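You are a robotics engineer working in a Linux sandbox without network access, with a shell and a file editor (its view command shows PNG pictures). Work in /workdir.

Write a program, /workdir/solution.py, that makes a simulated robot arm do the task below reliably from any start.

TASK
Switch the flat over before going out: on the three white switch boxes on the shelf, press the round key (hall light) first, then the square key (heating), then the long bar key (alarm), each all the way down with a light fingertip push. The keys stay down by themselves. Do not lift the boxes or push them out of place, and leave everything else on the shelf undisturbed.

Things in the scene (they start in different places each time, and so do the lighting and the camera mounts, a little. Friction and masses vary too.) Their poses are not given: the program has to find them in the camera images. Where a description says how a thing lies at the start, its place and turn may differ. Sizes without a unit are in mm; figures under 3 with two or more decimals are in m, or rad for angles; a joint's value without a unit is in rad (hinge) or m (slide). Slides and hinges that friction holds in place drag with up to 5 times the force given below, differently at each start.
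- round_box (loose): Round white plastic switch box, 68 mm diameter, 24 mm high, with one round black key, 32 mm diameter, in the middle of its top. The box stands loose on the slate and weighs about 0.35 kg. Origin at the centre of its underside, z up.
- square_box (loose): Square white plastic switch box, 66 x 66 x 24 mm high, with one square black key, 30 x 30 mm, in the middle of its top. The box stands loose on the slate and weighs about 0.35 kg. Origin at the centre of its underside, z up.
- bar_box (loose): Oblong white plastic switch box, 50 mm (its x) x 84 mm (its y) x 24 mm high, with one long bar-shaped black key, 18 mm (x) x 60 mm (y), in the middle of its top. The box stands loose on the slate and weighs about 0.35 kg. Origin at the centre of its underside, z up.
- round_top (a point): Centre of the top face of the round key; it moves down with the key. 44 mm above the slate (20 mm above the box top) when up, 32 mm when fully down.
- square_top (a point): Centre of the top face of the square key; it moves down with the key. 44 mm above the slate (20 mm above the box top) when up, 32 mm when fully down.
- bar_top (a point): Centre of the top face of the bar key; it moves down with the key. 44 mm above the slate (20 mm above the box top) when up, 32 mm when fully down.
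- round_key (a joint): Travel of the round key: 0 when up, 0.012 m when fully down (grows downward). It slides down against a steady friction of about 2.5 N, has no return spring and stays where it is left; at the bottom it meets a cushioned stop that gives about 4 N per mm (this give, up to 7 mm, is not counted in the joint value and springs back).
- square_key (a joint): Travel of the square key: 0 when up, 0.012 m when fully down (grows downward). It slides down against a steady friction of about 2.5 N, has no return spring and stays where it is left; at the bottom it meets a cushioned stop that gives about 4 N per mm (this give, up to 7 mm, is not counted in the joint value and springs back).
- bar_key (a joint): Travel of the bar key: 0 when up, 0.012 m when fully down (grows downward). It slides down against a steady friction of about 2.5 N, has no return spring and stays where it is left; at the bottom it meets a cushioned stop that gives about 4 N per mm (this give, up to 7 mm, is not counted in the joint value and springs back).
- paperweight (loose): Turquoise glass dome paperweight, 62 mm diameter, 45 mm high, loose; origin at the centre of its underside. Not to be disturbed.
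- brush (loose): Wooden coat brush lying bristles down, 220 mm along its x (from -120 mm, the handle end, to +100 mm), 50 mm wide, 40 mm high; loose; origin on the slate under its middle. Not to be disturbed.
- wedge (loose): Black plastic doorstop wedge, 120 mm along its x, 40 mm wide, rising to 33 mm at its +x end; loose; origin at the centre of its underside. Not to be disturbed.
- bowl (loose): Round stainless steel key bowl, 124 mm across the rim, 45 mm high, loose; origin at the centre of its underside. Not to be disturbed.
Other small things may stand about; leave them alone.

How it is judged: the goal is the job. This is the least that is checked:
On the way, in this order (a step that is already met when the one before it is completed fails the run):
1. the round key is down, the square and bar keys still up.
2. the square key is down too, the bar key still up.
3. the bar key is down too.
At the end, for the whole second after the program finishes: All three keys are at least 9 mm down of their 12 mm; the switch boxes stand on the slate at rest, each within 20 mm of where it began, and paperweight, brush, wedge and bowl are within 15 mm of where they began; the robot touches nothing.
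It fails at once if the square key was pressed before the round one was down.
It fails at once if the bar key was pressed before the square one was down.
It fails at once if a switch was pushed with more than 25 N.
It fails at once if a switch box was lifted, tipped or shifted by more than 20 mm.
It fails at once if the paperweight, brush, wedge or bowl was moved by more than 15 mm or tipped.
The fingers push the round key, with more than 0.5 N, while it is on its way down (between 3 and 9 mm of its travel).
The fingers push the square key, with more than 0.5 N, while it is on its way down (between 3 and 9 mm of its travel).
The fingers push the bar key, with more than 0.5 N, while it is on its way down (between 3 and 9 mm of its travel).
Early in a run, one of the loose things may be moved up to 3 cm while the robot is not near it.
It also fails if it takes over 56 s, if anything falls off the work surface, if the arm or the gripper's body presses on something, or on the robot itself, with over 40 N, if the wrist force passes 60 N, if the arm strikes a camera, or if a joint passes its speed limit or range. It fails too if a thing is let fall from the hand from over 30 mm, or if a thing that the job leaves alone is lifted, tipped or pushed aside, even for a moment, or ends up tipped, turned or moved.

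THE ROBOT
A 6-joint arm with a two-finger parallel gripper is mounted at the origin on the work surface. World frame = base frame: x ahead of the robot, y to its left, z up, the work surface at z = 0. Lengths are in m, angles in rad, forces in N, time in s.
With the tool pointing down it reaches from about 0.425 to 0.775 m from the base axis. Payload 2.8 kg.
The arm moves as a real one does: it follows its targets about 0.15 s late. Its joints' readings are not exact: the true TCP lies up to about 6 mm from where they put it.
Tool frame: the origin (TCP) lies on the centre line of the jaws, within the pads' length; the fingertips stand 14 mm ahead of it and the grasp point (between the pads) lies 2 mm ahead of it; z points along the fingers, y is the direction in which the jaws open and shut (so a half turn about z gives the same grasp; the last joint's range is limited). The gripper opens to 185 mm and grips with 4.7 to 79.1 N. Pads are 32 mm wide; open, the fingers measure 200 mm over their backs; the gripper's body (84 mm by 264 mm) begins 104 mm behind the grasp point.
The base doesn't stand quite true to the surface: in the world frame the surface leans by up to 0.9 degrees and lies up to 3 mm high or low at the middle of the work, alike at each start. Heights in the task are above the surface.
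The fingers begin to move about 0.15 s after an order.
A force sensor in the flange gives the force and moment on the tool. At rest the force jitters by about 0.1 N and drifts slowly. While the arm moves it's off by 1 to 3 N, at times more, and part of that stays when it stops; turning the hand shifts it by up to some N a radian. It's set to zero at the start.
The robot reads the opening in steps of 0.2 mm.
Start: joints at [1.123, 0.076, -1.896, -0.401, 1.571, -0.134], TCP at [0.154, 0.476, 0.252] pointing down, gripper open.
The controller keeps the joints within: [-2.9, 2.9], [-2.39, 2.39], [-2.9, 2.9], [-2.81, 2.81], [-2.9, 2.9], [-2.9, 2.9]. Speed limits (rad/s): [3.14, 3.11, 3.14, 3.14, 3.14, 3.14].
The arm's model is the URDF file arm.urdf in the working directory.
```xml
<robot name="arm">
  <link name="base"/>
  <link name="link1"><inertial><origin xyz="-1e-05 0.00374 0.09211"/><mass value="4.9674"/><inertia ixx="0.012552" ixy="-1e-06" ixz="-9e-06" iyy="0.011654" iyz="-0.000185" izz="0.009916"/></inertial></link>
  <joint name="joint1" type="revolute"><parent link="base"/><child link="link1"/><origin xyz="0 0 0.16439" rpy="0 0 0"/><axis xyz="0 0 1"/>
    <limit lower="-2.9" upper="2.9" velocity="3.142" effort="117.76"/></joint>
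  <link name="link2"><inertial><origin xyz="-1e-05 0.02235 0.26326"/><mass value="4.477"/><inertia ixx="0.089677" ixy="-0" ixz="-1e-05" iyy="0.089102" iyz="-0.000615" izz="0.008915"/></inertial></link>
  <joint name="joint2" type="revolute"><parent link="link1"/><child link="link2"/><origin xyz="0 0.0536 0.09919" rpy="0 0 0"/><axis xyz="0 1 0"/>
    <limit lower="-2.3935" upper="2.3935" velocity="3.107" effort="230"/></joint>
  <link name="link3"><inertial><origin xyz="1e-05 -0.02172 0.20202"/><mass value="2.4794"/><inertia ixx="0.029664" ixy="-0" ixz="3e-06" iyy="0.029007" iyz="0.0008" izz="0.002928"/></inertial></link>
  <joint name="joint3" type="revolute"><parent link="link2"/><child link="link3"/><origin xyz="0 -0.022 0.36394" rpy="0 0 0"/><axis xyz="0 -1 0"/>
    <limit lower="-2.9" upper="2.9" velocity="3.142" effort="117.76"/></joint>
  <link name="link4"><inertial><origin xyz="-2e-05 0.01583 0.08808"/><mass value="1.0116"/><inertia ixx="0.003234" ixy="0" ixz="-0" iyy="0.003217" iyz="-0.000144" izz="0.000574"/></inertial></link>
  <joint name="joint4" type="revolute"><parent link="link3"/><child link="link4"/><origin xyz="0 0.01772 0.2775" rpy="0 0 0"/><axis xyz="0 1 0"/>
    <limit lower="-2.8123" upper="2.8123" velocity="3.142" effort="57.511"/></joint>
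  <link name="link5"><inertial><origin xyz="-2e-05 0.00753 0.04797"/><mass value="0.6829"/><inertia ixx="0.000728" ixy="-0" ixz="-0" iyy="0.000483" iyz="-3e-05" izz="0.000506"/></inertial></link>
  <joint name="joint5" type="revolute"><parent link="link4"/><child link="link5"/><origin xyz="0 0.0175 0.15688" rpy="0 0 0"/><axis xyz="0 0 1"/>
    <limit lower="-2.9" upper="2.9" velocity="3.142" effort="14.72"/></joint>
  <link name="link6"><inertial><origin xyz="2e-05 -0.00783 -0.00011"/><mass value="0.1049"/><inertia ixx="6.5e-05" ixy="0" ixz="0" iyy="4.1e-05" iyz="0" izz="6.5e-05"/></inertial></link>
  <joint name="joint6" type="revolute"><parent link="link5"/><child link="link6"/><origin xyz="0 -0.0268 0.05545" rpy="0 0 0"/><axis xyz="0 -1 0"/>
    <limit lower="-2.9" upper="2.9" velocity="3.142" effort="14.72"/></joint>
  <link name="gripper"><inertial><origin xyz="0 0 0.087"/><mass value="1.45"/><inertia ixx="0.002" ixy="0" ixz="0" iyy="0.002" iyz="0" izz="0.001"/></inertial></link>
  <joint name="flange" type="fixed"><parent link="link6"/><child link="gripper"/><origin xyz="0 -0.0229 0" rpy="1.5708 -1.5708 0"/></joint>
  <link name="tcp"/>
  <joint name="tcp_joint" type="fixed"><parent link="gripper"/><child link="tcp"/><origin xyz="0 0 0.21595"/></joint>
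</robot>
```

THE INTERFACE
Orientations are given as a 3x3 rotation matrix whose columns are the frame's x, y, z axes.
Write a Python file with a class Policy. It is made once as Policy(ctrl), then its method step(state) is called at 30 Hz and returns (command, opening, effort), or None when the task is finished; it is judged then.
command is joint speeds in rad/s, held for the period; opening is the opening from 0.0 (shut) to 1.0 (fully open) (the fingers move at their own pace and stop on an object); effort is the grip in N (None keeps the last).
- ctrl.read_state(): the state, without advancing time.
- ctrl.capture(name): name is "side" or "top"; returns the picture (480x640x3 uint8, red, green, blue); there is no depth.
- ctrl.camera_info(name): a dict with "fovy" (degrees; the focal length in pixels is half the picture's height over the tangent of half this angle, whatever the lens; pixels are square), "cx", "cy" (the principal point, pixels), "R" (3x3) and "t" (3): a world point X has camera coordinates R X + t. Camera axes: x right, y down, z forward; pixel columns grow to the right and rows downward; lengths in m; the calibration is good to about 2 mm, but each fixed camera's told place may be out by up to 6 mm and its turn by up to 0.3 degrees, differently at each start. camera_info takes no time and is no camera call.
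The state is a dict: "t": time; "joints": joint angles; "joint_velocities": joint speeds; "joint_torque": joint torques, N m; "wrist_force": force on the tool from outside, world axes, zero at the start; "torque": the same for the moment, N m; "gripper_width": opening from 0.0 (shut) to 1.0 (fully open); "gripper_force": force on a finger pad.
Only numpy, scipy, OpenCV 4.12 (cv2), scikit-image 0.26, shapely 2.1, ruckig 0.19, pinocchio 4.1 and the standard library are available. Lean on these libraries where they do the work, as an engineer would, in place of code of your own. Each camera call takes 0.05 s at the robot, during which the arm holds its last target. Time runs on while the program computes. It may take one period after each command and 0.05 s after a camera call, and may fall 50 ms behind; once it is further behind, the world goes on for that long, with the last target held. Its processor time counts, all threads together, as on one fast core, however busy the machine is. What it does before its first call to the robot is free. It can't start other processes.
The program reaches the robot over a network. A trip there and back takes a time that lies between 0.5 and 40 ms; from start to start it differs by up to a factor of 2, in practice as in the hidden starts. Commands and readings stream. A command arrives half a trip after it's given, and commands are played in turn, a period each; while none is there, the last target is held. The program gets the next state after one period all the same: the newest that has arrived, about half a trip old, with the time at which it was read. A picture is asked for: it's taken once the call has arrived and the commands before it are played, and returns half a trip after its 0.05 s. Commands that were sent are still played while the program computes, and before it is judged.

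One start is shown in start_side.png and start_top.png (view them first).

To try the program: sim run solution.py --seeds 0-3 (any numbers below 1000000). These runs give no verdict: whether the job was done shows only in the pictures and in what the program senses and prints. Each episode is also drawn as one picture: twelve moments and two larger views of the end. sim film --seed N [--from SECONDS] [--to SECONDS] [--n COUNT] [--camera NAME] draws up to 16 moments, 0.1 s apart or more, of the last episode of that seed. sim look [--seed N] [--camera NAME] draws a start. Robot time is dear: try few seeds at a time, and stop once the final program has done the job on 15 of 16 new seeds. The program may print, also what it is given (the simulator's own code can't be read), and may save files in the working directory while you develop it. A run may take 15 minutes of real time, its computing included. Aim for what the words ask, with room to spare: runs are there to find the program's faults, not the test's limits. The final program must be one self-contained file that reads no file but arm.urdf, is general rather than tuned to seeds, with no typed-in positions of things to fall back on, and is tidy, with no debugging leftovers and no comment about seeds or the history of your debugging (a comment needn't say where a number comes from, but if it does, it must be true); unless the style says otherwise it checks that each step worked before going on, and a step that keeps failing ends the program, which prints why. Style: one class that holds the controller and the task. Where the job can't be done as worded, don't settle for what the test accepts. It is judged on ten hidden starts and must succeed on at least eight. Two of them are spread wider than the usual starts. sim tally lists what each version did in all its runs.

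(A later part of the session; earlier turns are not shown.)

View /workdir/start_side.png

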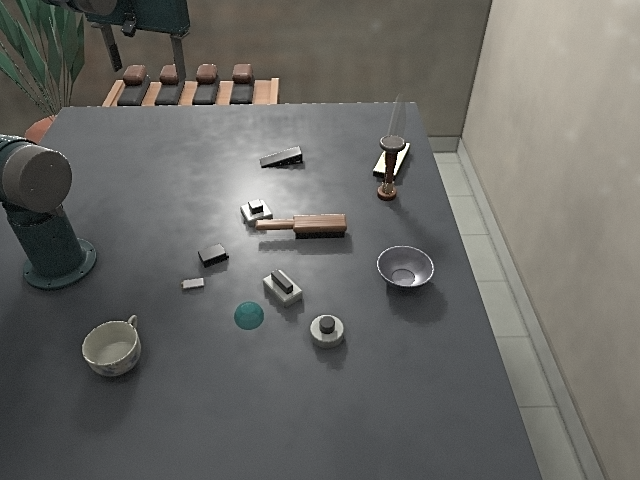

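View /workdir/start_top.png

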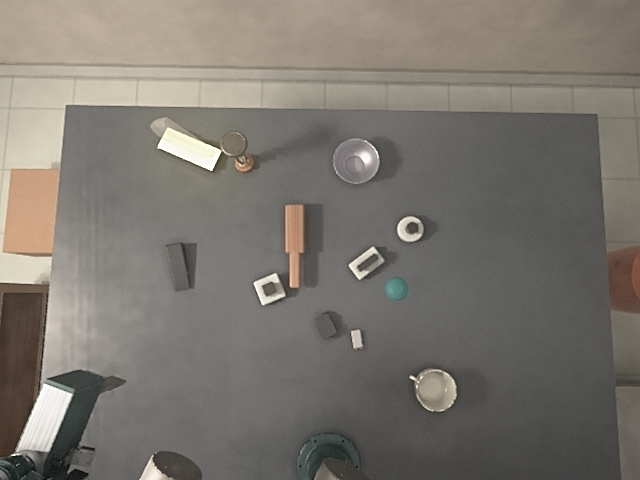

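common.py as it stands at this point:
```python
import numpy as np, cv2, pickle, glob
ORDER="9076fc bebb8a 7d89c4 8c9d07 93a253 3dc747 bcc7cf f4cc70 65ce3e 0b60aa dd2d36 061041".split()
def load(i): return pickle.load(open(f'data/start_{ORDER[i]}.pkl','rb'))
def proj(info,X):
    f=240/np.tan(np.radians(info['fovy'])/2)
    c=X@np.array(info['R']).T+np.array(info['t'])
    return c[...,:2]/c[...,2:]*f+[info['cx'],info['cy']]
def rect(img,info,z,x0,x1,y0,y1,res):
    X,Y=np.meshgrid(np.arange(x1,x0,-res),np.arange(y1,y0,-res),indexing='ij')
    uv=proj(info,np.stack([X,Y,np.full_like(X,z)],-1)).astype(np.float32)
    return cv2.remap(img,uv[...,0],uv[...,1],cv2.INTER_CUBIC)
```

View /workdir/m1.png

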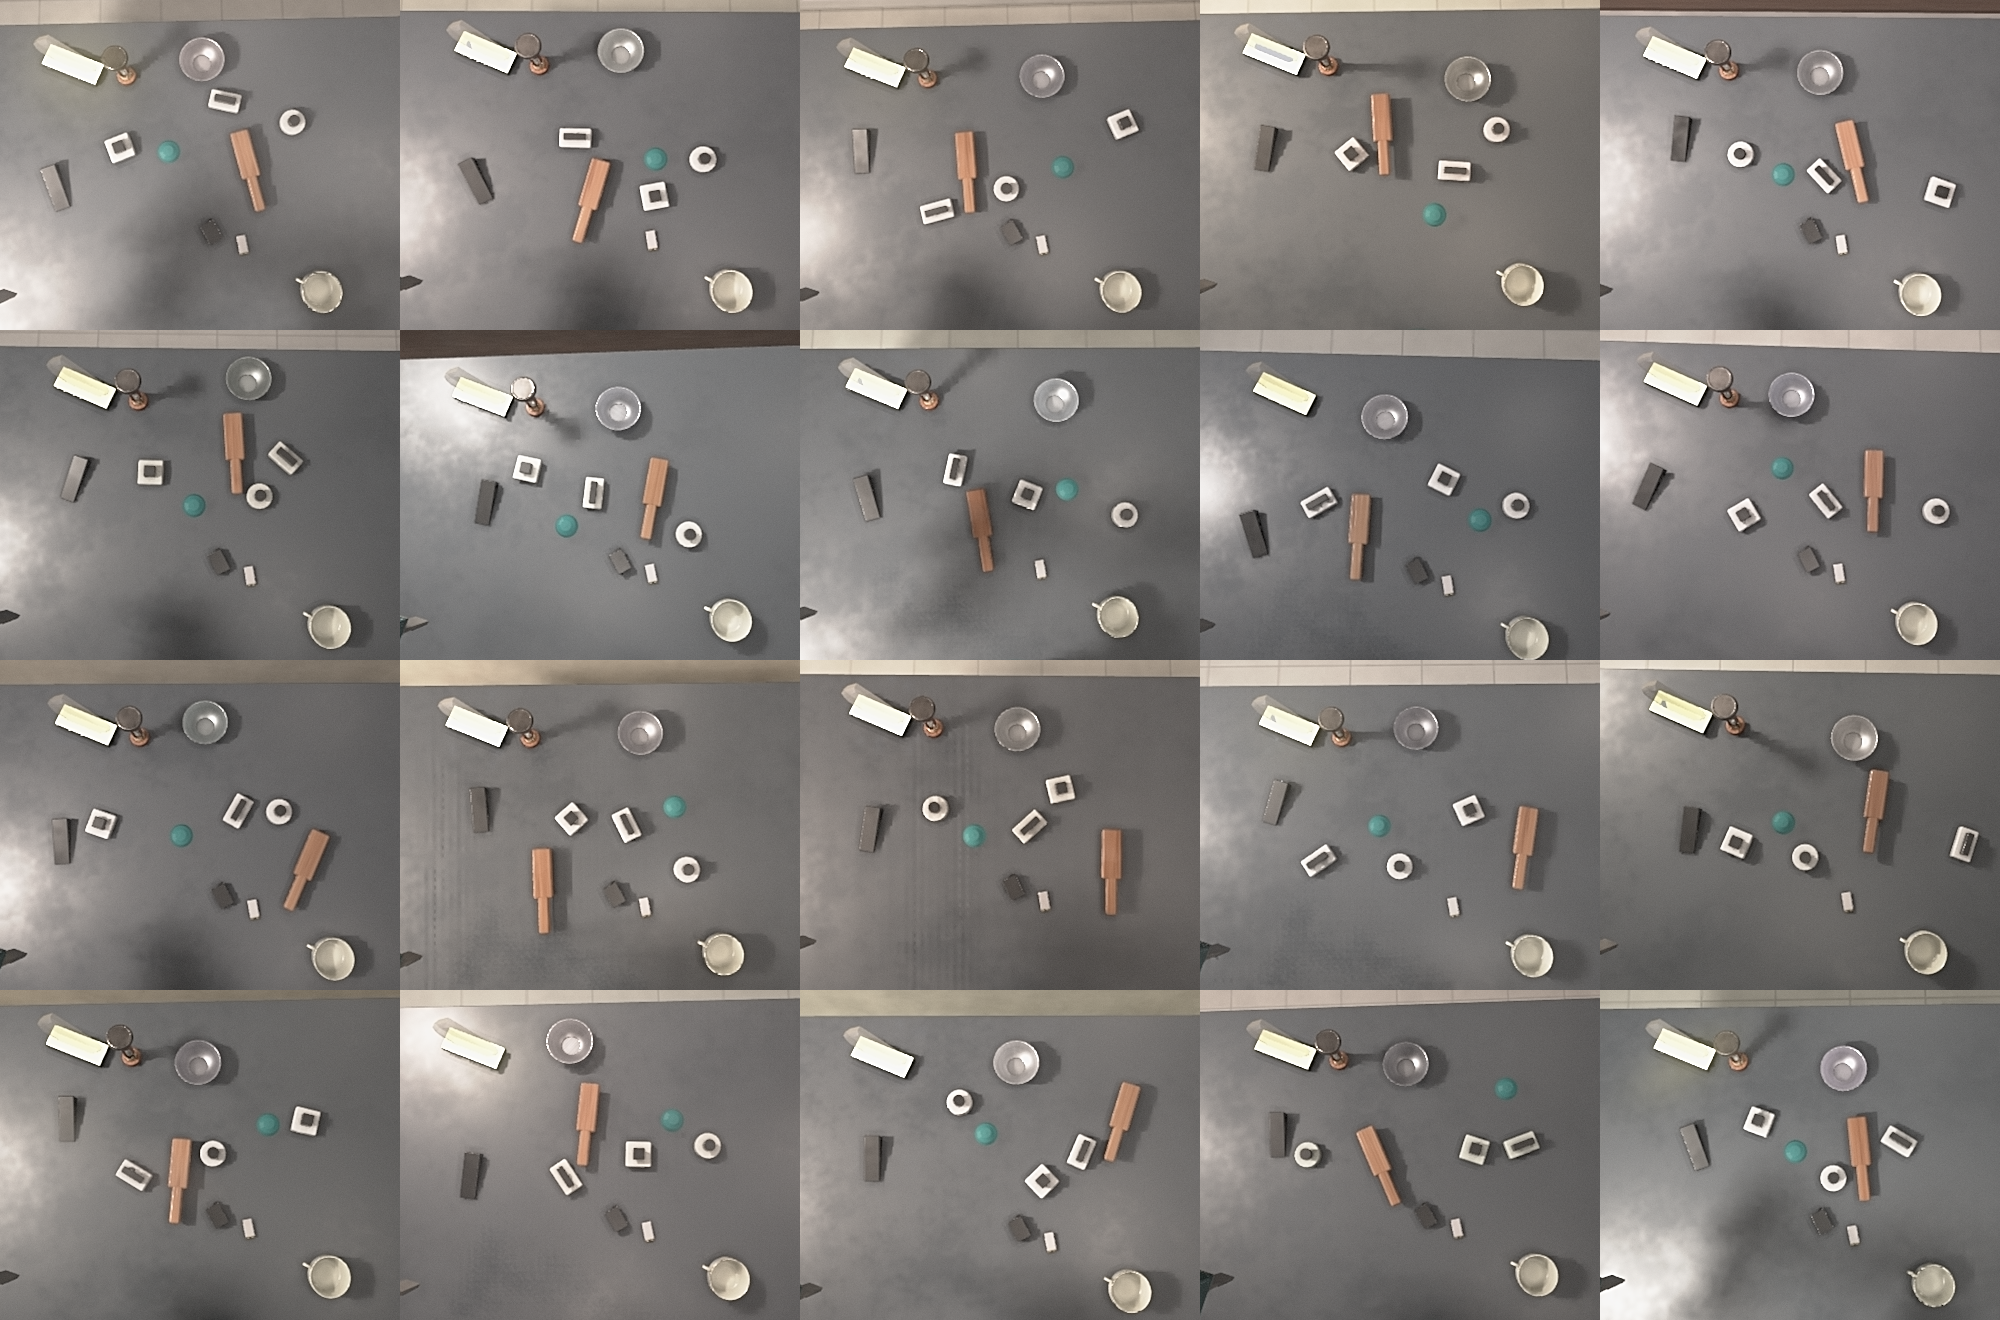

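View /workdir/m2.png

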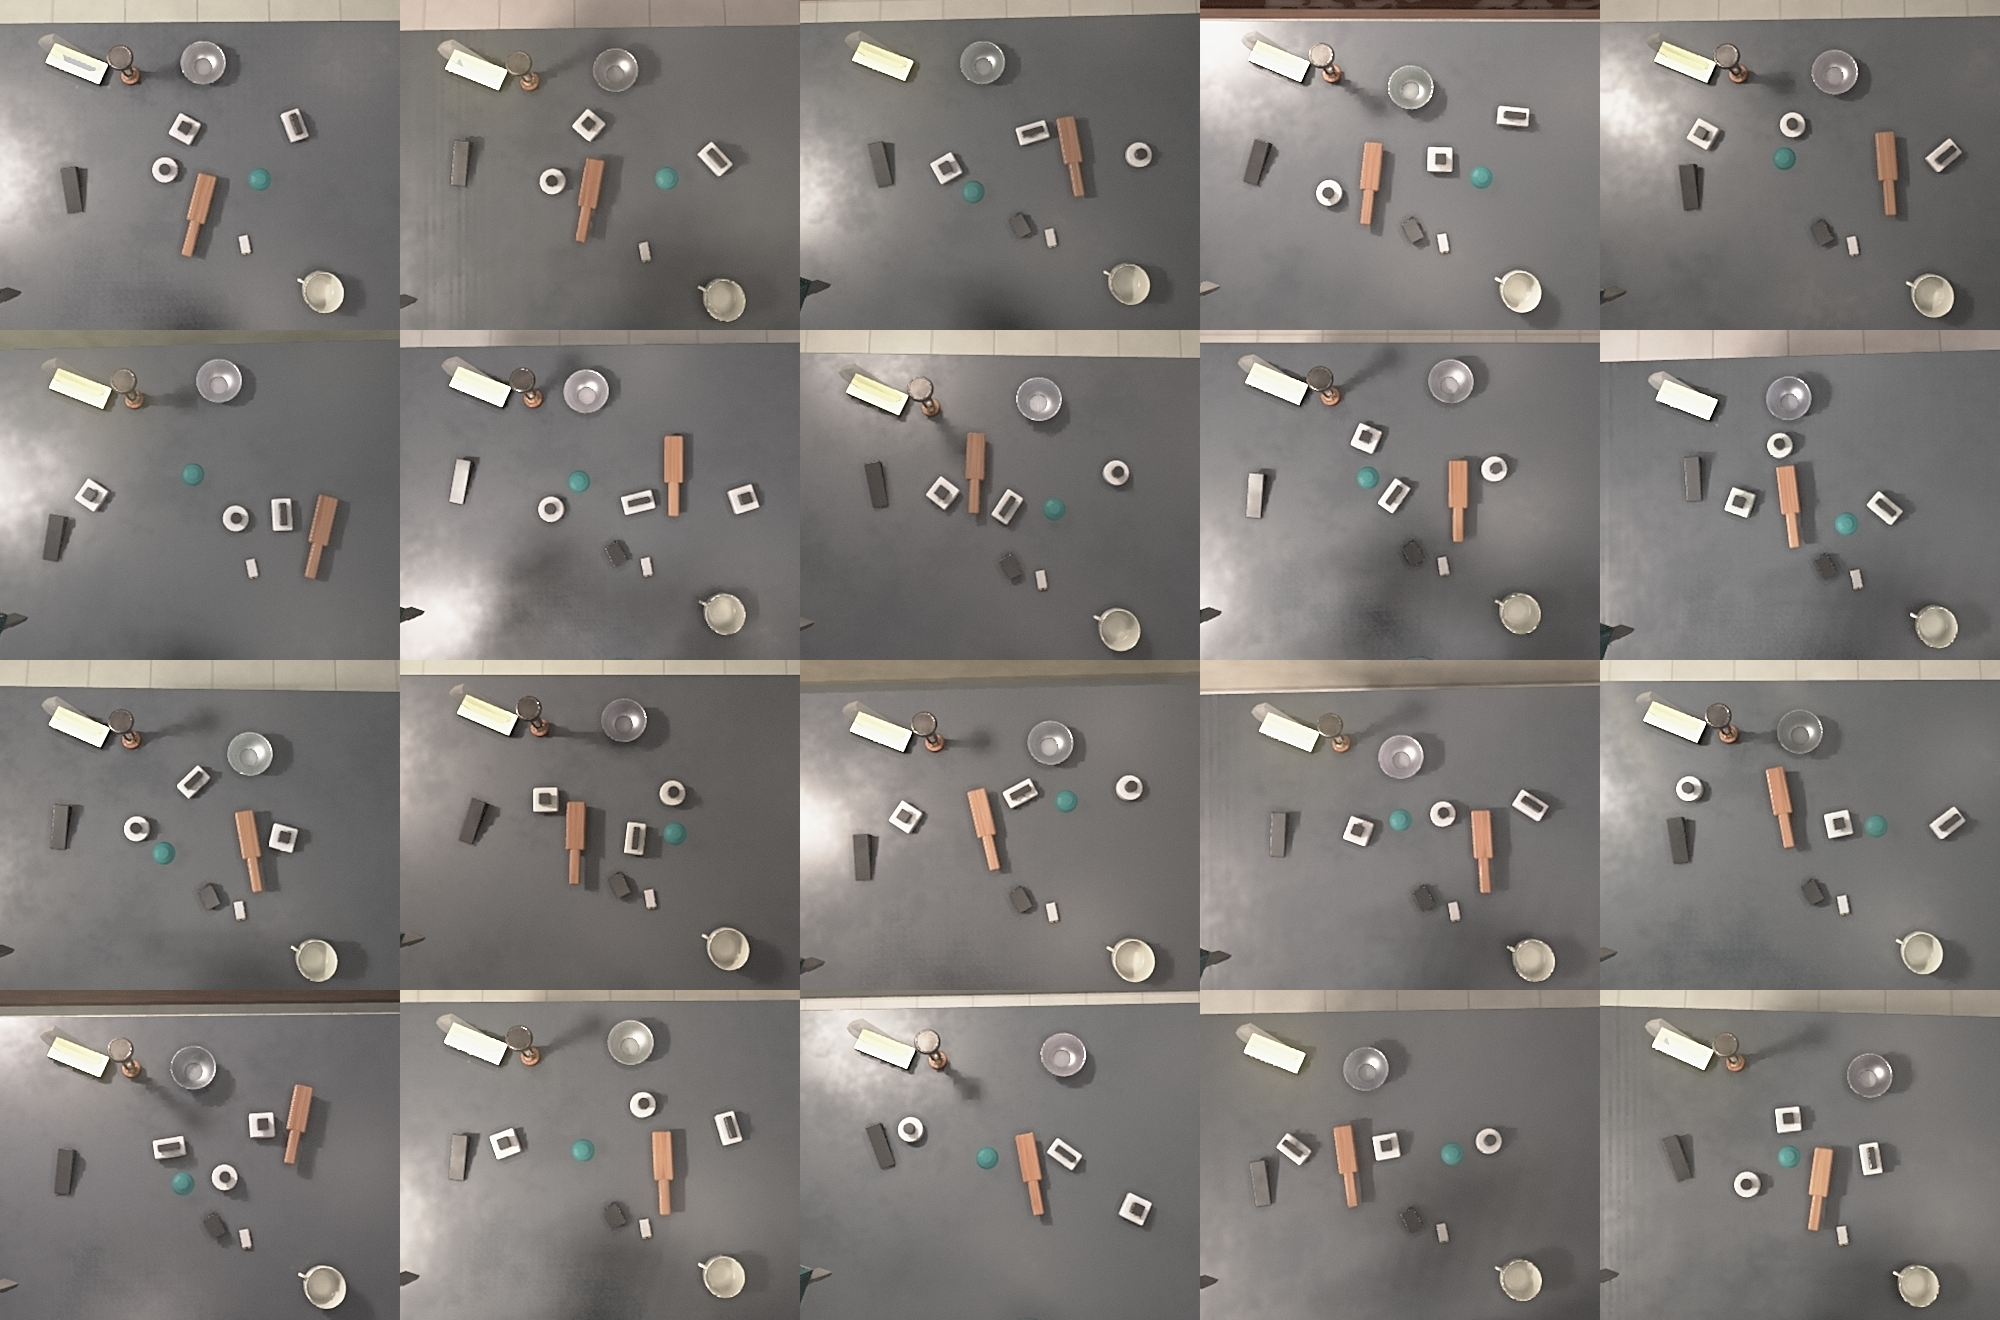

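```bash
cd /workdir; cat > solution.py <<'E'
"""Press the round, the square and the bar key, in that order.

The boxes are found in the top picture by their shapes. Each key is pushed down
with the fingertips under force control, and its travel is measured by touch.
"""
from types import SimpleNamespace

import cv2
import numpy as np
import pinocchio as pin
from ruckig import InputParameter, Ruckig, Trajectory
from scipy.optimize import least_squares, linear_sum_assignment
from skimage.feature import peak_local_max

DT = 1 / 30

# The switches in the order of pressing: half sizes, and the turns that look different.
SWITCHES = {
    "round": dict(box=(0.034,), key=(0.016,), yaws=[0.0]),
    "square": dict(box=(0.033, 0.033), key=(0.015, 0.015), yaws=np.radians(range(0, 90, 10))),
    "bar": dict(box=(0.025, 0.042), key=(0.009, 0.030), yaws=np.radians(range(0, 180, 10))),
}
BOX_TOP = 0.024
KEY_TOP = 0.044
KEY_TRAVEL = 0.012

# Seeing
SEARCH_X = (0.28, 0.90)
SEARCH_Y = (-0.62, 0.62)
CELL = 0.0025               # cell of the plan view
WINDOW = 0.052              # radius of the patch that a box is judged on
EDGE_BLUR = 0.0012
CANDIDATES = 6
MIN_FIT = 0.75              # share of the patch's contrast that a box's model must explain
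SAME_PLACE = 0.003

# Moving; poses are (x, y, z, yaw) of the fingertips, with the tool pointing down.
TIP_AHEAD = 0.014
OPENING = 0.008 / 0.185     # a gap widens the tips' footprint, yet no key fits into it
GRIP = 30.0
HAND_YAW = 0.0              # the hand's long side runs along the shelf, clear of its back
TRAVEL_Z = 0.16
LOOKOUT = (0.33, 0.28)      # here, or mirrored in y, the arm hides nothing within its reach
MAX_VELOCITY = [0.45, 0.45, 0.25, 1.2]
MAX_ACCELERATION = [1.2, 1.2, 0.9, 3.0]
MAX_JERK = [6.0, 6.0, 6.0, 15.0]
MAX_JOINT_SPEED = 2.5
JOINT_MARGIN = 0.05
ARRIVED = 0.002
BUMP_FORCE = 15.0

# Pressing
HEIGHT_DOUBT = 0.014        # surface lean and height, and the arm's own error
RUN_UP = 0.005
FEED_SPEED = 0.010
CREEP_SPEED = 0.0035
TOUCH_FORCE = 1.3
SEAT_FORCE = 3.0            # rise above the key's friction that marks its stop
MAX_PUSH = 18.0
MAX_SIDE_FORCE = 8.0
MAX_STROKE = 0.021
MIN_TRAVEL = 0.010
ATTEMPTS = 3


class Policy:
    """The controller and the task. The task is a generator of joint speeds."""

    def __init__(self, ctrl):
        self.ctrl = ctrl
        self.model = pin.buildModelFromUrdf("arm.urdf")
        self.data = self.model.createData()
        self.tcp = self.model.getFrameId("tcp")
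        self.planner = Ruckig(4)
        self.templates = {name: [self.template(name, yaw) for yaw in switch["yaws"]]
                          for name, switch in SWITCHES.items()}
        self.boxes = {}         # name -> (x, y, yaw) as last seen
        self.state = None
        self.joint_target = None
        self.target = None
        self.task = self.run()

    def step(self, state):
        self.state = state
        speeds = next(self.task, None)
        return None if speeds is None else (speeds, OPENING, GRIP)

    # ---------------------------------------------------------------- the task

    def run(self):
        self.joint_target = np.array(self.state["joints"])
        self.target = self.tip_pose()
        try:
            for name in SWITCHES:
                yield from self.switch_over(name)
            print(f"done: all three keys are down after {self.state['t']:.1f} s")
        except RuntimeError as error:
            print(f"stopped: {error}")

    def switch_over(self, name):
        """Get one key down, with a fresh look at its box before every attempt."""
        for attempt in range(ATTEMPTS):
            if attempt > 0 or not self.seen_in_place(name):
                yield from self.go_to_lookout(name)
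                self.boxes.update(self.survey(name))
            x, y, _ = self.boxes[name]
            yield from self.move(x, y, TRAVEL_Z)
            yield from self.move(x, y, KEY_TOP + HEIGHT_DOUBT + RUN_UP)
            fault = yield from self.press(name)
            yield from self.move(x, y, TRAVEL_Z)
            if fault is None:
                return
            print(f"{name} key: {fault}")
        raise RuntimeError(f"the {name} key was not pressed in {ATTEMPTS} attempts")

    def go_to_lookout(self, name):
        towards = self.boxes[name][1] if name in self.boxes else 0.0
        side = np.copysign(1.0, self.target[1] + towards)
        yield from self.move(LOOKOUT[0], side * LOOKOUT[1], TRAVEL_Z)

    def press(self, name):
        """Push down from above the key. Returns None if it went down, or else what was wrong."""
        yield from self.hold(0.3)
        run_up = []
        for _ in range(round(RUN_UP / FEED_SPEED / DT)):
            yield self.feed(-FEED_SPEED)
            run_up.append(self.state["wrist_force"])
        zero = np.median(run_up[len(run_up) // 2:], axis=0)
        touch_z, sliding, speed = None, [], FEED_SPEED
        while True:
            yield self.feed(-speed)
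            force = self.state["wrist_force"] - zero
            z = self.tip_pose()[2]
            if force[2] > MAX_PUSH:
                return "limit"
            if touch_z is None:
                if force[2] > TOUCH_FORCE:
                    touch_z = z
                elif z < KEY_TOP - HEIGHT_DOUBT:
                    return "no touch"
                continue
            stroke = touch_z - z
            if 0.004 < stroke < 0.010:
                sliding.append(force[2])
            if stroke > 0.009:
                speed = CREEP_SPEED
            if stroke > 0.011 and force[2] > np.median(sliding) + SEAT_FORCE:
                break
            if stroke > MAX_STROKE:
                return "no stop"
        print(name, touch_z, stroke, np.median(sliding), force)
        for _ in range(40):
            yield self.feed(0.008)
        return None

    # ------------------------------------------------------------------ moving

    def tip_pose(self):
        """Where the joints' readings put the fingertips."""
        pin.framesForwardKinematics(self.model, self.data, np.array(self.state["joints"]))
        tool = self.data.oMf[self.tcp]
        yaw = np.arctan2(tool.rotation[1, 0], tool.rotation[0, 0])
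        return np.append(tool.act(np.array([0.0, 0.0, TIP_AHEAD])), yaw)

    def inverse_kinematics(self, pose):
        position = pose[:3] + [0.0, 0.0, TIP_AHEAD]
        rotation = pin.rpy.rpyToMatrix(np.pi, 0.0, pose[3])
        joints = self.joint_target.copy()
        for _ in range(20):
            pin.framesForwardKinematics(self.model, self.data, joints)
            tool = self.data.oMf[self.tcp]
            error = np.append(position - tool.translation, pin.log3(rotation @ tool.rotation.T))
            if np.abs(error).max() < 1e-6:
                return joints
            jacobian = pin.computeFrameJacobian(self.model, self.data, joints, self.tcp,
                                                pin.LOCAL_WORLD_ALIGNED)
            joints += np.linalg.solve(jacobian, error)
        raise RuntimeError(f"{pose[:3].round(3)} is out of reach")

    def command(self, pose):
        """The joint speeds that bring the arm's target to the pose in one period."""
        joints = self.inverse_kinematics(pose)
        speeds = (joints - self.joint_target) / DT
        if (np.abs(speeds).max() > MAX_JOINT_SPEED
                or np.any(np.abs(joints) > self.model.upperPositionLimit - JOINT_MARGIN)):
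            raise RuntimeError(f"{pose[:3].round(3)} is too near a joint's limits")
        self.target, self.joint_target = pose, joints
        return speeds

    def feed(self, speed):
        return self.command(self.target + [0.0, 0.0, speed * DT, 0.0])

    def hold(self, seconds):
        for _ in range(round(seconds / DT)):
            yield np.zeros(6)

    def move(self, x, y, z):
        """Go there in a straight line, and wait until the arm has followed."""
        request, path = InputParameter(4), Trajectory(4)
        request.current_position = self.target.tolist()
        request.target_position = [x, y, z, HAND_YAW]
        request.max_velocity = MAX_VELOCITY
        request.max_acceleration = MAX_ACCELERATION
        request.max_jerk = MAX_JERK
        request.synchronization = type(request.synchronization).Phase
        self.planner.calculate(request, path)
        for t in np.arange(DT, path.duration + DT, DT):
            yield self.command(np.array(path.at_time(min(t, path.duration))[0]))
        for _ in range(round(1.5 / DT)):
            if np.linalg.norm(self.tip_pose()[:3] - self.target[:3]) < ARRIVED:
                return
            yield np.zeros(6)
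        raise RuntimeError(f"the arm did not arrive at {self.target[:3].round(3)}")

    # ------------------------------------------------------------------ seeing

    def plan_view(self):
        """The top picture, redrawn to scale on the plane of the boxes' tops."""
        whiteness = self.ctrl.capture("top").min(axis=2).astype(np.float32)
        info = self.ctrl.camera_info("top")
        rotation, shift = np.array(info["R"]), np.array(info["t"])
        focal = whiteness.shape[0] / 2 / np.tan(np.radians(info["fovy"]) / 2)
        points = np.stack(np.meshgrid(np.arange(*SEARCH_X, CELL), np.arange(*SEARCH_Y, CELL),
                                      indexing="ij"), axis=-1)
        rays = points @ rotation[:, :2].T + BOX_TOP * rotation[:, 2] + shift
        pixels = focal * rays[..., :2] / rays[..., 2:] + [info["cx"], info["cy"]]
        image = cv2.remap(whiteness, pixels.astype(np.float32), None, cv2.INTER_LINEAR,
                          borderMode=cv2.BORDER_REPLICATE)
        return SimpleNamespace(image=image, points=points, camera=-rotation.T @ shift)

    @staticmethod
    def cover(half_size, pose, points):
        """How far, from 0 to 1, a blurred disc or rectangle at (x, y, yaw) covers each point."""
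        offset = points - pose[:2]
        if len(half_size) == 1:
            outside = np.linalg.norm(offset, axis=-1) - half_size[0]
        else:
            cos, sin = np.cos(pose[2]), np.sin(pose[2])
            outside = (np.abs(offset @ [[cos, -sin], [sin, cos]]) - half_size).max(axis=-1)
        return 0.5 - 0.5 * np.tanh(outside / (2 * EDGE_BLUR))

    def template(self, name, yaw):
        """The white top of a box round its key, seen from straight above."""
        cells = round(WINDOW / CELL)
        axis = np.arange(-cells, cells + 1) * CELL
        points = np.stack(np.meshgrid(axis, axis, indexing="ij"), axis=-1)
        pose, switch = np.array([0.0, 0.0, yaw]), SWITCHES[name]
        white = self.cover(switch["box"], pose, points) - self.cover(switch["key"], pose, points)
        return white.astype(np.float32)

    def fit(self, view, name, guess):
        """Fit a box's model to the view, each face with a shade of its own.

        Returns the pose and the share of the patch's contrast that it explains.
        """
        switch = SWITCHES[name]
        patch = np.linalg.norm(view.points - guess[:2], axis=-1) < WINDOW
        points, shades = view.points[patch], view.image[patch]
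        ground = np.column_stack([np.ones(len(points)), points - guess[:2]])
        parallax = (view.camera[:2] - points) / (view.camera[2] - BOX_TOP)
        heights = np.array([0.0, BOX_TOP, KEY_TOP]) - BOX_TOP
        levels = points + heights[:, None, None] * parallax

        def unexplained(faces):
            return shades - faces @ np.linalg.lstsq(faces, shades, rcond=None)[0]

        def residual(pose):
            foot, top = self.cover(switch["box"], pose, levels[:2])
            key = self.cover(switch["key"], pose, levels[1:]).max(axis=0)
            return unexplained(np.column_stack([ground, np.maximum(foot, top), top, key]))

        result = least_squares(residual, guess, x_scale=[0.001, 0.001, 0.03], ftol=1e-3,
                               max_nfev=12)
        return result.x, 1 - np.sum(result.fun ** 2) / np.sum(unexplained(ground) ** 2)

    def survey(self, wanted):
        """Find and tell apart the three boxes. The wanted one must be among those found."""
        for _ in range(ATTEMPTS):
            boxes = self.find_boxes(self.plan_view())
            if wanted in boxes:
                return boxes
        raise RuntimeError(f"the {wanted} box is not to be seen")

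    def find_boxes(self, view):
        scores = {name: np.array([cv2.matchTemplate(view.image, template, cv2.TM_CCOEFF_NORMED)
                                  for template in templates])
                  for name, templates in self.templates.items()}
        cells = round(WINDOW / CELL)
        peaks = peak_local_max(np.concatenate(list(scores.values())).max(axis=0),
                               min_distance=cells, num_peaks=CANDIDATES, exclude_border=False,
                               p_norm=2)
        fits = []
        for name, switch in SWITCHES.items():
            guesses = [np.append(view.points[row + cells, column + cells],
                                 switch["yaws"][scores[name][:, row, column].argmax()])
                       for row, column in peaks]
            fits.append([self.fit(view, name, guess) for guess in guesses])
        quality = np.array([[share for _, share in row] for row in fits])
        self.quality = quality
        names = list(SWITCHES)
        return {names[kind]: fits[kind][peak][0]
                for kind, peak in zip(*linear_sum_assignment(quality, maximize=True))
                if quality[kind, peak] > MIN_FIT and quality[:, peak].argmax() == kind}

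    def seen_in_place(self, name):
        """Whether a new picture shows the box, unhidden, where it was last seen."""
        if name not in self.boxes:
            return False
        pose, quality = self.fit(self.plan_view(), name, self.boxes[name])
        return quality > MIN_FIT and np.linalg.norm(pose[:2] - self.boxes[name][:2]) < SAME_PLACE
E
cat > offline.py <<'E'
import time,sys
from common import *
import solution as S
class C:
    def capture(s,n): return s.img
    def camera_info(s,n): return s.info
c=C(); P=S.Policy(c)
sets=[(f's{i}',)+load(i)['top'] for i in range(12)]+[(f'l{i}',cv2.imread(f'looks/top_{i}.png')[...,::-1],load(5)['top'][1]) for i in range(100,140)]
if __name__=='__main__':
  tiles=[]
  for n,c.img,c.info in sets:
    t=time.process_time(); v=P.plan_view(); b=P.find_boxes(v); t=time.process_time()-t
    q=P.quality; own=q.max(1); idx=q.argmax(1)
    marg=[q[k,idx[k]]-np.delete(q[:,idx[k]],k).max() for k in range(3)]
    print(n,len(b),own.round(2),'margin',np.round(marg,2),'clutter',np.delete(q,idx,1).max().round(2),'t',round(t,2),{k:tuple(p[:2].round(3).tolist()) for k,p in b.items()})
    tiles.append(np.hstack([rect(c.img,c.info,.024,p[0]-.06,p[0]+.06,p[1]-.06,p[1]+.06,.00133)[:90,:90] for p in b.values()]))
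  cv2.imwrite('m1.png',np.vstack([np.hstack([np.pad(t,((0,4),(0,12),(0,0))) for t in tiles[r*4:r*4+4]]) for r in range(13)])[...,::-1])
E
OMP_NUM_THREADS=1 python3 offline.py
```

View /workdir/m1.png

```text
s0 3 [0.88 0.89 0.9 ] margin [0.29 0.26 0.71] clutter 0.71 t 0.56 {'round': (0.471, -0.187), 'square': (0.539, -0.004), 'bar': (0.569, 0.188)}
s1 3 [0.88 0.87 0.79] margin [0.28 0.27 0.67] clutter 0.7 t 0.52 {'round': (0.483, -0.099), 'square': (0.612, -0.23), 'bar': (0.604, 0.274)}
s2 3 [0.86 0.88 0.88] margin [0.25 0.28 0.69] clutter 0.69 t 0.47 {'round': (0.591, 0.259), 'square': (0.57, 0.1), 'bar': (0.498, -0.186)}
s3 3 [0.88 0.88 0.81] margin [0.29 0.28 0.65] clutter 0.67 t 0.51 {'round': (0.519, -0.075), 'square': (0.6, -0.219), 'bar': (0.447, 0.286)}
s4 3 [0.85 0.88 0.84] margin [0.27 0.24 0.6 ] clutter 0.7 t 0.58 {'round': (0.555, 0.16), 'square': (0.601, -0.08), 'bar': (0.569, -0.304)}
s5 3 [0.89 0.85 0.81] margin [0.29 0.3  0.67] clutter 0.58 t 0.54 {'round': (0.444, -0.142), 'square': (0.527, 0.171), 'bar': (0.415, 0.067)}
s6 3 [0.92 0.85 0.87] margin [0.28 0.24 0.76] clutter 0.7 t 0.55 {'round': (0.629, -0.166), 'square': (0.623, 0.198), 'bar': (0.534, 0.071)}
s7 3 [0.9  0.87 0.76] margin [0.29 0.3  0.61] clutter 0.7 t 0.56 {'round': (0.627, -0.34), 'square': (0.496, 0.1), 'bar': (0.544, 0.347)}
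s8 3 [0.87 0.9  0.82] margin [0.28 0.27 0.68] clutter 0.71 t 0.53 {'round': (0.611, 0.315), 'square': (0.519, -0.156), 'bar': (0.491, -0.038)}
s9 3 [0.88 0.87 0.78] margin [0.29 0.28 0.67] clutter 0.75 t 0.54 {'round': (0.395, -0.27), 'square': (0.632, -0.078), 'bar': (0.651, 0.188)}
s10 3 [0.9  0.87 0.78] margin [0.29 0.28 0.61] clutter 0.67 t 0.5 {'round': (0.475, -0.3), 'square': (0.513, -0.001), 'bar': (0.631, 0.306)}
s11 3 [0.87 0.89 0.8 ] margin [0.28 0.21 0.66] clutter 0.66 t 0.56 {'round': (0.582, 0.23), 'square': (0.548, -0.35), 'bar': (0.459, 0.118)}
l100 3 [0.9  0.86 0.84] margin [0.29 0.28 0.68] clutter 0.73 t 0.51 {'round': (0.639, -0.207), 'square': (0.575, 0.263), 'bar': (0.701, -0.023)}
l101 3 [0.92 0.92 0.89] margin [0.28 0.3  0.71] clutter 0.72 t 0.53 {'round': (0.537, -0.232), 'square': (0.439, -0.097), 'bar': (0.601, 0.114)}
l102 3 [0.85 0.9  0.89] margin [0.29 0.21 0.71] clutter 0.72 t 0.51 {'round': (0.461, 0.031), 'square': (0.631, -0.289), 'bar': (0.404, 0.215)}
l103 3 [0.9  0.86 0.88] margin [0.28 0.28 0.7 ] clutter 0.64 t 0.58 {'round': (0.618, -0.218), 'square': (0.556, 0.178), 'bar': (0.507, -0.098)}
l104 3 [0.9  0.92 0.83] margin [0.28 0.27 0.68] clutter 0.71 t 0.51 {'round': (0.556, 0.207), 'square': (0.446, -0.328), 'bar': (0.495, -0.017)}
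l105 3 [0.84 0.87 0.81] margin [0.26 0.32 0.64] clutter 0.68 t 0.58 {'round': (0.52, -0.113), 'square': (0.588, 0.181), 'bar': (0.624, -0.187)}
l106 3 [0.9  0.88 0.82] margin [0.3  0.28 0.68] clutter 0.49 t 0.52 {'round': (0.416, -0.188), 'square': (0.598, 0.243), 'bar': (0.53, 0.064)}
l107 3 [0.92 0.88 0.81] margin [0.31 0.28 0.67] clutter 0.73 t 0.52 {'round': (0.466, -0.286), 'square': (0.523, -0.026), 'bar': (0.594, 0.168)}
l108 3 [0.91 0.89 0.79] margin [0.27 0.28 0.63] clutter 0.72 t 0.46 {'round': (0.492, -0.265), 'square': (0.565, -0.072), 'bar': (0.508, 0.265)}
l109 3 [0.91 0.87 0.85] margin [0.29 0.33 0.68] clutter 0.75 t 0.52 {'round': (0.476, -0.318), 'square': (0.474, 0.197), 'bar': (0.508, -0.022)}
l110 3 [0.89 0.85 0.82] margin [0.29 0.28 0.59] clutter 0.69 t 0.55 {'round': (0.558, -0.167), 'square': (0.532, 0.313), 'bar': (0.562, -0.056)}
l111 3 [0.88 0.87 0.87] margin [0.29 0.26 0.71] clutter 0.72 t 0.51 {'round': (0.403, -0.182), 'square': (0.542, 0.124), 'bar': (0.525, -0.024)}
l112 3 [0.89 0.89 0.82] margin [0.29 0.3  0.65] clutter 0.7 t 0.53 {'round': (0.572, 0.222), 'square': (0.621, -0.119), 'bar': (0.52, -0.032)}
l113 3 [0.88 0.87 0.8 ] margin [0.3  0.23 0.67] clutter 0.75 t 0.5 {'round': (0.415, 0.049), 'square': (0.561, -0.139), 'bar': (0.433, 0.264)}
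l114 3 [0.88 0.86 0.85] margin [0.27 0.3  0.68] clutter 0.74 t 0.51 {'round': (0.438, 0.035), 'square': (0.481, 0.217), 'bar': (0.467, -0.396)}
l115 3 [0.84 0.92 0.8 ] margin [0.24 0.31 0.63] clutter 0.71 t 0.47 {'round': (0.529, 0.012), 'square': (0.614, -0.243), 'bar': (0.474, 0.224)}
l116 3 [0.89 0.88 0.91] margin [0.26 0.3  0.76] clutter 0.76 t 0.5 {'round': (0.546, -0.245), 'square': (0.526, -0.056), 'bar': (0.467, 0.139)}
l117 3 [0.88 0.88 0.88] margin [0.25 0.27 0.68] clutter 0.72 t 0.5 {'round': (0.672, 0.157), 'square': (0.454, -0.065), 'bar': (0.53, -0.175)}
l118 3 [0.78 0.87 0.82] margin [0.27 0.3  0.58] clutter 0.71 t 0.53 {'round': (0.529, 0.295), 'square': (0.537, -0.154), 'bar': (0.547, -0.283)}
l119 3 [0.91 0.88 0.89] margin [0.28 0.28 0.74] clutter 0.71 t 0.48 {'round': (0.461, -0.041), 'square': (0.618, 0.158), 'bar': (0.559, -0.222)}
l120 3 [0.88 0.84 0.81] margin [0.3  0.28 0.56] clutter 0.68 t 0.53 {'round': (0.513, 0.141), 'square': (0.624, 0.087), 'bar': (0.63, -0.213)}
l121 3 [0.9  0.9  0.91] margin [0.29 0.27 0.68] clutter 0.74 t 0.53 {'round': (0.483, 0.174), 'square': (0.634, 0.077), 'bar': (0.537, -0.265)}
l122 3 [0.9  0.86 0.9 ] margin [0.29 0.3  0.74] clutter 0.74 t 0.48 {'round': (0.547, -0.329), 'square': (0.518, 0.191), 'bar': (0.611, -0.042)}
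l123 3 [0.87 0.9  0.87] margin [0.29 0.26 0.7 ] clutter 0.72 t 0.53 {'round': (0.453, 0.236), 'square': (0.538, -0.06), 'bar': (0.653, -0.263)}
l124 3 [0.89 0.83 0.84] margin [0.28 0.25 0.61] clutter 0.73 t 0.5 {'round': (0.634, 0.066), 'square': (0.613, 0.309), 'bar': (0.545, -0.344)}
l125 3 [0.89 0.83 0.87] margin [0.29 0.28 0.68] clutter 0.71 t 0.51 {'round': (0.461, -0.048), 'square': (0.529, 0.338), 'bar': (0.469, -0.173)}
l126 3 [0.91 0.92 0.89] margin [0.31 0.23 0.72] clutter 0.73 t 0.49 {'round': (0.488, 0.178), 'square': (0.508, -0.339), 'bar': (0.503, -0.054)}
l127 3 [0.89 0.88 0.84] margin [0.29 0.29 0.7 ] clutter 0.68 t 0.47 {'round': (0.58, -0.269), 'square': (0.533, 0.201), 'bar': (0.492, 0.028)}
l128 3 [0.87 0.89 0.87] margin [0.27 0.25 0.67] clutter 0.7 t 0.52 {'round': (0.592, -0.21), 'square': (0.682, 0.138), 'bar': (0.522, 0.063)}
l129 3 [0.87 0.89 0.88] margin [0.27 0.26 0.68] clutter 0.72 t 0.51 {'round': (0.662, 0.101), 'square': (0.507, 0.208), 'bar': (0.487, -0.18)}
l130 3 [0.85 0.85 0.79] margin [0.29 0.24 0.61] clutter 0.74 t 0.52 {'round': (0.517, 0.217), 'square': (0.487, -0.175), 'bar': (0.643, 0.064)}
l131 3 [0.88 0.86 0.81] margin [0.27 0.3  0.64] clutter 0.7 t 0.49 {'round': (0.609, -0.151), 'square': (0.595, 0.194), 'bar': (0.488, -0.047)}
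l132 3 [0.9  0.89 0.85] margin [0.29 0.28 0.65] clutter 0.71 t 0.49 {'round': (0.622, -0.308), 'square': (0.55, 0.301), 'bar': (0.609, -0.009)}
l133 3 [0.87 0.87 0.87] margin [0.28 0.24 0.65] clutter 0.76 t 0.53 {'round': (0.553, -0.069), 'square': (0.51, 0.159), 'bar': (0.574, -0.308)}
l134 3 [0.85 0.89 0.87] margin [0.27 0.27 0.62] clutter 0.69 t 0.51 {'round': (0.628, 0.347), 'square': (0.526, -0.056), 'bar': (0.524, -0.352)}
l135 3 [0.89 0.87 0.82] margin [0.29 0.25 0.65] clutter 0.69 t 0.47 {'round': (0.464, -0.018), 'square': (0.604, -0.122), 'bar': (0.545, 0.13)}
l136 3 [0.88 0.86 0.89] margin [0.26 0.29 0.67] clutter 0.72 t 0.54 {'round': (0.661, -0.072), 'square': (0.559, 0.302), 'bar': (0.593, -0.304)}
l137 3 [0.89 0.9  0.91] margin [0.31 0.25 0.74] clutter 0.76 t 0.5 {'round': (0.597, 0.288), 'square': (0.376, -0.31), 'bar': (0.524, -0.126)}
l138 3 [0.92 0.87 0.81] margin [0.29 0.26 0.61] clutter 0.73 t 0.5 {'round': (0.559, -0.193), 'square': (0.548, 0.084), 'bar': (0.545, 0.332)}
l139 3 [0.88 0.87 0.85] margin [0.29 0.25 0.67] clutter 0.72 t 0.55 {'round': (0.448, 0.188), 'square': (0.622, 0.078), 'bar': (0.512, -0.144)}
```

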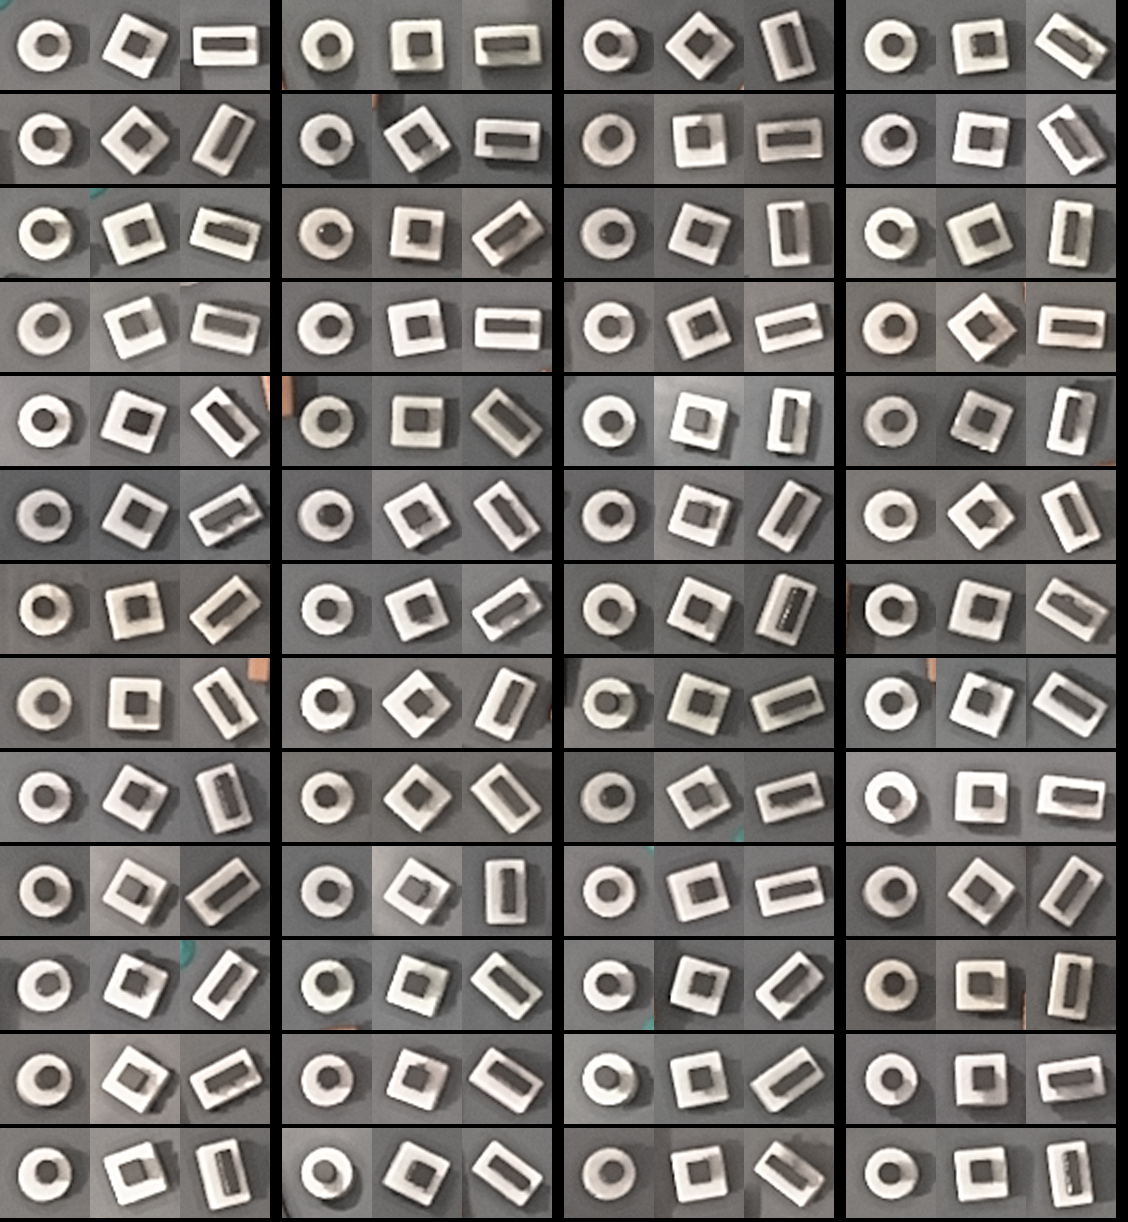

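```bash
cd /workdir; python3 - <<'E'
s=open('solution.py').read()
s=s.replace("""            return unexplained(np.column_stack([ground, np.maximum(foot, top), top, key]))""","""            wall, lid = np.maximum(foot - top, 0.0), top * (1 - key)
            return unexplained(np.column_stack([ground, wall, lid]))""")
s=s.replace("MIN_FIT = 0.75 ","MIN_FIT = 0.60 ").replace("TRAVEL_Z = 0.16","TRAVEL_Z = 0.20").replace("LOOKOUT = (0.33, 0.28)","LOOKOUT = (0.22, 0.40)")
s=s.replace("""MAX_VELOCITY = [0.45, 0.45, 0.25, 1.2]
MAX_ACCELERATION = [1.2, 1.2, 0.9, 3.0]
MAX_JERK = [6.0, 6.0, 6.0, 15.0]""","""MAX_VELOCITY = [0.35, 0.9, 0.3, 1.2]    # radius, bearing, z, yaw
MAX_ACCELERATION = [1.0, 2.2, 1.0, 3.0]
MAX_JERK = [6.0, 12.0, 6.0, 15.0]""")
s=s.replace("""        request.current_position = self.target.tolist()
        request.target_position = [x, y, z, HAND_YAW]
""","""        x0, y0, z0, yaw0 = self.target
        request.current_position = [np.hypot(x0, y0), np.arctan2(y0, x0), z0, yaw0]
        request.target_position = [np.hypot(x, y), np.arctan2(y, x), z, HAND_YAW]
""")
s=s.replace("""            yield self.command(np.array(path.at_time(min(t, path.duration))[0]))
""","""            radius, bearing, height, yaw = path.at_time(min(t, path.duration))[0]
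            yield self.command(np.array([radius * np.cos(bearing), radius * np.sin(bearing),
                                         height, yaw]))
""")
s=s.replace("type(request.synchronization).Phase","Synchronization.Phase").replace("Ruckig, Trajectory","Ruckig, Synchronization, Trajectory")
open('solution.py','w').write(s)
E
OMP_NUM_THREADS=1 python3 offline.py | cut -c1-75
cat > tail.py <<'E'


import pickle, hashlib
_Base = Policy
class _Spy:
    def __init__(s, c, p): s.c, s.p = c, p
    def capture(s, n):
        im = s.c.capture(n); s.p.pics.append((s.p.state['t'], n, im)); return im
    def __getattr__(s, k): return getattr(s.c, k)
class Policy(_Base):
    def __init__(s, c):
        s.log=[]; s.pics=[]; s.raw=c
        super().__init__(_Spy(c, s))
    def step(s, st):
        if not s.log:
            s.state=st; s.ctrl.capture('top')
        r = super().step(st)
        s.log.append(np.r_[st['t'], s.tip_pose(), s.target, st['wrist_force'], st['torque'], st['gripper_width']])
        if r is None:
            info={n:s.raw.camera_info(n) for n in ('top','side')}
            s.ctrl.capture('top'); s.ctrl.capture('side')
            h=hashlib.md5(np.asarray(info['top']['t']).tobytes()).hexdigest()[:6]
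            pickle.dump((np.array(s.log), s.pics, info, s.boxes), open(f'data/run_{h}.pkl','wb')); print('log',h,'looks at',[round(p[0],1) for p in s.pics])
        return r
E
cat solution.py tail.py > dev.py; sim run dev.py --seeds 0-1
```

```text
s0 3 [0.88 0.89 0.88] margin [0.29 0.28 0.7 ] clutter 0.42 t 0.5 {'round': 
s1 3 [0.86 0.87 0.77] margin [0.27 0.29 0.66] clutter 0.49 t 0.48 {'round':
s2 3 [0.84 0.87 0.88] margin [0.23 0.29 0.73] clutter 0.49 t 0.44 {'round':
s3 3 [0.88 0.88 0.79] margin [0.29 0.3  0.65] clutter 0.59 t 0.41 {'round':
s4 3 [0.84 0.88 0.84] margin [0.26 0.26 0.6 ] clutter 0.53 t 0.48 {'round':
s5 3 [0.88 0.85 0.79] margin [0.29 0.32 0.66] clutter 0.3 t 0.5 {'round': (
s6 3 [0.92 0.85 0.86] margin [0.28 0.26 0.74] clutter 0.42 t 0.48 {'round':
s7 3 [0.9  0.86 0.75] margin [0.28 0.32 0.62] clutter 0.43 t 0.47 {'round':
s8 3 [0.86 0.89 0.81] margin [0.27 0.29 0.66] clutter 0.42 t 0.46 {'round':
s9 3 [0.88 0.87 0.77] margin [0.28 0.3  0.63] clutter 0.61 t 0.54 {'round':
s10 3 [0.9  0.87 0.77] margin [0.28 0.3  0.62] clutter 0.44 t 0.47 {'round'
s11 3 [0.85 0.89 0.8 ] margin [0.26 0.23 0.64] clutter 0.45 t 0.53 {'round'
l100 3 [0.89 0.86 0.84] margin [0.28 0.3  0.68] clutter 0.49 t 0.5 {'round'
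l101 3 [0.92 0.92 0.88] margin [0.28 0.33 0.71] clutter 0.54 t 0.49 {'round
l102 3 [0.85 0.9  0.88] margin [0.29 0.22 0.7 ] clutter 0.45 t 0.47 {'round
l103 3 [0.89 0.86 0.86] margin [0.28 0.3  0.69] clutter 0.39 t 0.49 {'round
l104 3 [0.86 0.9  0.8 ] margin [0.26 0.31 0.66] clutter 0.55 t 0.44 {'round
l105 3 [0.84 0.86 0.8 ] margin [0.26 0.34 0.65] clutter 0.48 t 0.48 {'round
l106 3 [0.89 0.87 0.81] margin [0.3  0.29 0.67] clutter 0.31 t 0.41 {'round
l107 3 [0.91 0.88 0.8 ] margin [0.31 0.3  0.62] clutter 0.46 t 0.45 {'round
l108 3 [0.91 0.88 0.78] margin [0.27 0.31 0.63] clutter 0.58 t 0.43 {'round
l109 3 [0.9  0.86 0.83] margin [0.28 0.35 0.67] clutter 0.62 t 0.51 {'round
l110 3 [0.89 0.85 0.81] margin [0.29 0.29 0.59] clutter 0.47 t 0.56 {'round
l111 3 [0.88 0.86 0.87] margin [0.29 0.28 0.71] clutter 0.43 t 0.47 {'round
l112 3 [0.87 0.89 0.81] margin [0.28 0.33 0.66] clutter 0.44 t 0.48 {'round
l113 3 [0.87 0.87 0.79] margin [0.29 0.25 0.65] clutter 0.55 t 0.49 {'round
l114 3 [0.87 0.85 0.85] margin [0.26 0.33 0.68] clutter 0.63 t 0.5 {'round'
l115 3 [0.83 0.92 0.77] margin [0.24 0.34 0.62] clutter 0.56 t 0.47 {'round
l116 3 [0.89 0.87 0.88] margin [0.25 0.33 0.73] clutter 0.66 t 0.45 {'round
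l117 3 [0.87 0.88 0.88] margin [0.24 0.3  0.68] clutter 0.44 t 0.43 {'round
l118 3 [0.77 0.87 0.81] margin [0.25 0.33 0.57] clutter 0.49 t 0.48 {'round
l119 3 [0.9  0.88 0.89] margin [0.27 0.31 0.71] clutter 0.5 t 0.45 {'round'
l120 3 [0.87 0.83 0.81] margin [0.29 0.31 0.57] clutter 0.53 t 0.45 {'round
l121 3 [0.88 0.9  0.91] margin [0.27 0.29 0.68] clutter 0.46 t 0.46 {'round
l122 3 [0.9  0.86 0.88] margin [0.29 0.31 0.71] clutter 0.52 t 0.49 {'round
l123 3 [0.86 0.9  0.86] margin [0.28 0.27 0.69] clutter 0.51 t 0.45 {'round
l124 3 [0.89 0.8  0.83] margin [0.28 0.28 0.61] clutter 0.63 t 0.49 {'round
l125 3 [0.88 0.81 0.86] margin [0.28 0.3  0.68] clutter 0.57 t 0.52 {'round
l126 3 [0.91 0.91 0.87] margin [0.3  0.24 0.71] clutter 0.45 t 0.46 {'round
l127 3 [0.89 0.87 0.83] margin [0.28 0.31 0.67] clutter 0.59 t 0.46 {'round
l128 3 [0.87 0.89 0.86] margin [0.28 0.26 0.67] clutter 0.51 t 0.5 {'round'
l129 3 [0.87 0.89 0.88] margin [0.26 0.27 0.68] clutter 0.48 t 0.47 {'round
l130 3 [0.83 0.85 0.78] margin [0.28 0.25 0.61] clutter 0.46 t 0.48 {'round
l131 3 [0.87 0.86 0.81] margin [0.26 0.31 0.64] clutter 0.51 t 0.52 {'round
l132 3 [0.89 0.88 0.84] margin [0.29 0.29 0.64] clutter 0.47 t 0.47 {'round
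l133 3 [0.87 0.86 0.86] margin [0.27 0.26 0.66] clutter 0.55 t 0.48 {'round
l134 3 [0.84 0.88 0.87] margin [0.26 0.29 0.62] clutter 0.42 t 0.44 {'round
l135 3 [0.89 0.87 0.81] margin [0.28 0.26 0.64] clutter 0.43 t 0.52 {'round
l136 3 [0.88 0.85 0.89] margin [0.26 0.31 0.67] clutter 0.55 t 0.48 {'round
l137 3 [0.89 0.9  0.89] margin [0.31 0.27 0.73] clutter 0.7 t 0.48 {'round'
l138 3 [0.92 0.87 0.8 ] margin [0.29 0.27 0.61] clutter 0.47 t 0.52 {'round
l139 3 [0.87 0.87 0.85] margin [0.28 0.27 0.67] clutter 0.45 t 0.46 {'round
seed 0: ran (33.47 s, 0.53 s of it while the program computed)
  peaks (forces smoothed over 0.04 s; joint_speed as a share of its limit): {'wrist_N': 16.3, 'joint_speed': 0.37}
  printed:
    round 0.048107193718224944 0.014938134310768326 10.914428597953188 [-4.15337735  2.41996557 13.96089353]
    square 0.04951305335940933 0.01286673518046054 3.0566006751211616 [-2.34559067  1.36365456  6.40596288]
    bar 0.05162836114092873 0.015071609499979634 11.245129916941444 [-4.54052469 -0.67537938 14.28317243]
    done: all three keys are down after 32.1 s
    log 9076fc looks at [0.0, 1.7, 12.2, 20.5, 22.5, 32.1, 32.1]
seed 1: ran (31.33 s, 0.35 s of it while the program computed)
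  peaks (forces smoothed over 0.04 s; joint_speed as a share of its limit): {'wrist_N': 15.05, 'joint_speed': 0.39}
  printed:
    round 0.04852069976993552 0.013741880501011716 7.2063829811741495 [-3.20427358  1.51176373 10.4267627 ]
    square 0.046711536219366474 0.012836698772160364 2.755226583286354 [-1.5974951   1.31425865  6.21711784]
    bar 0.0526331229288718 0.014985316158722728 10.355721157634148 [-4.60825761 -1.7578743  13.45646244]
    done: all three keys are down after 29.9 s
    log bebb8a looks at [0.0, 1.7, 11.6, 20.6, 29.9, 29.9]
seed 0 drawn, picture: /workdir/pics/film_15_0.png
seed 1 drawn, picture: /workdir/pics/film_15_1.png
2 run
```

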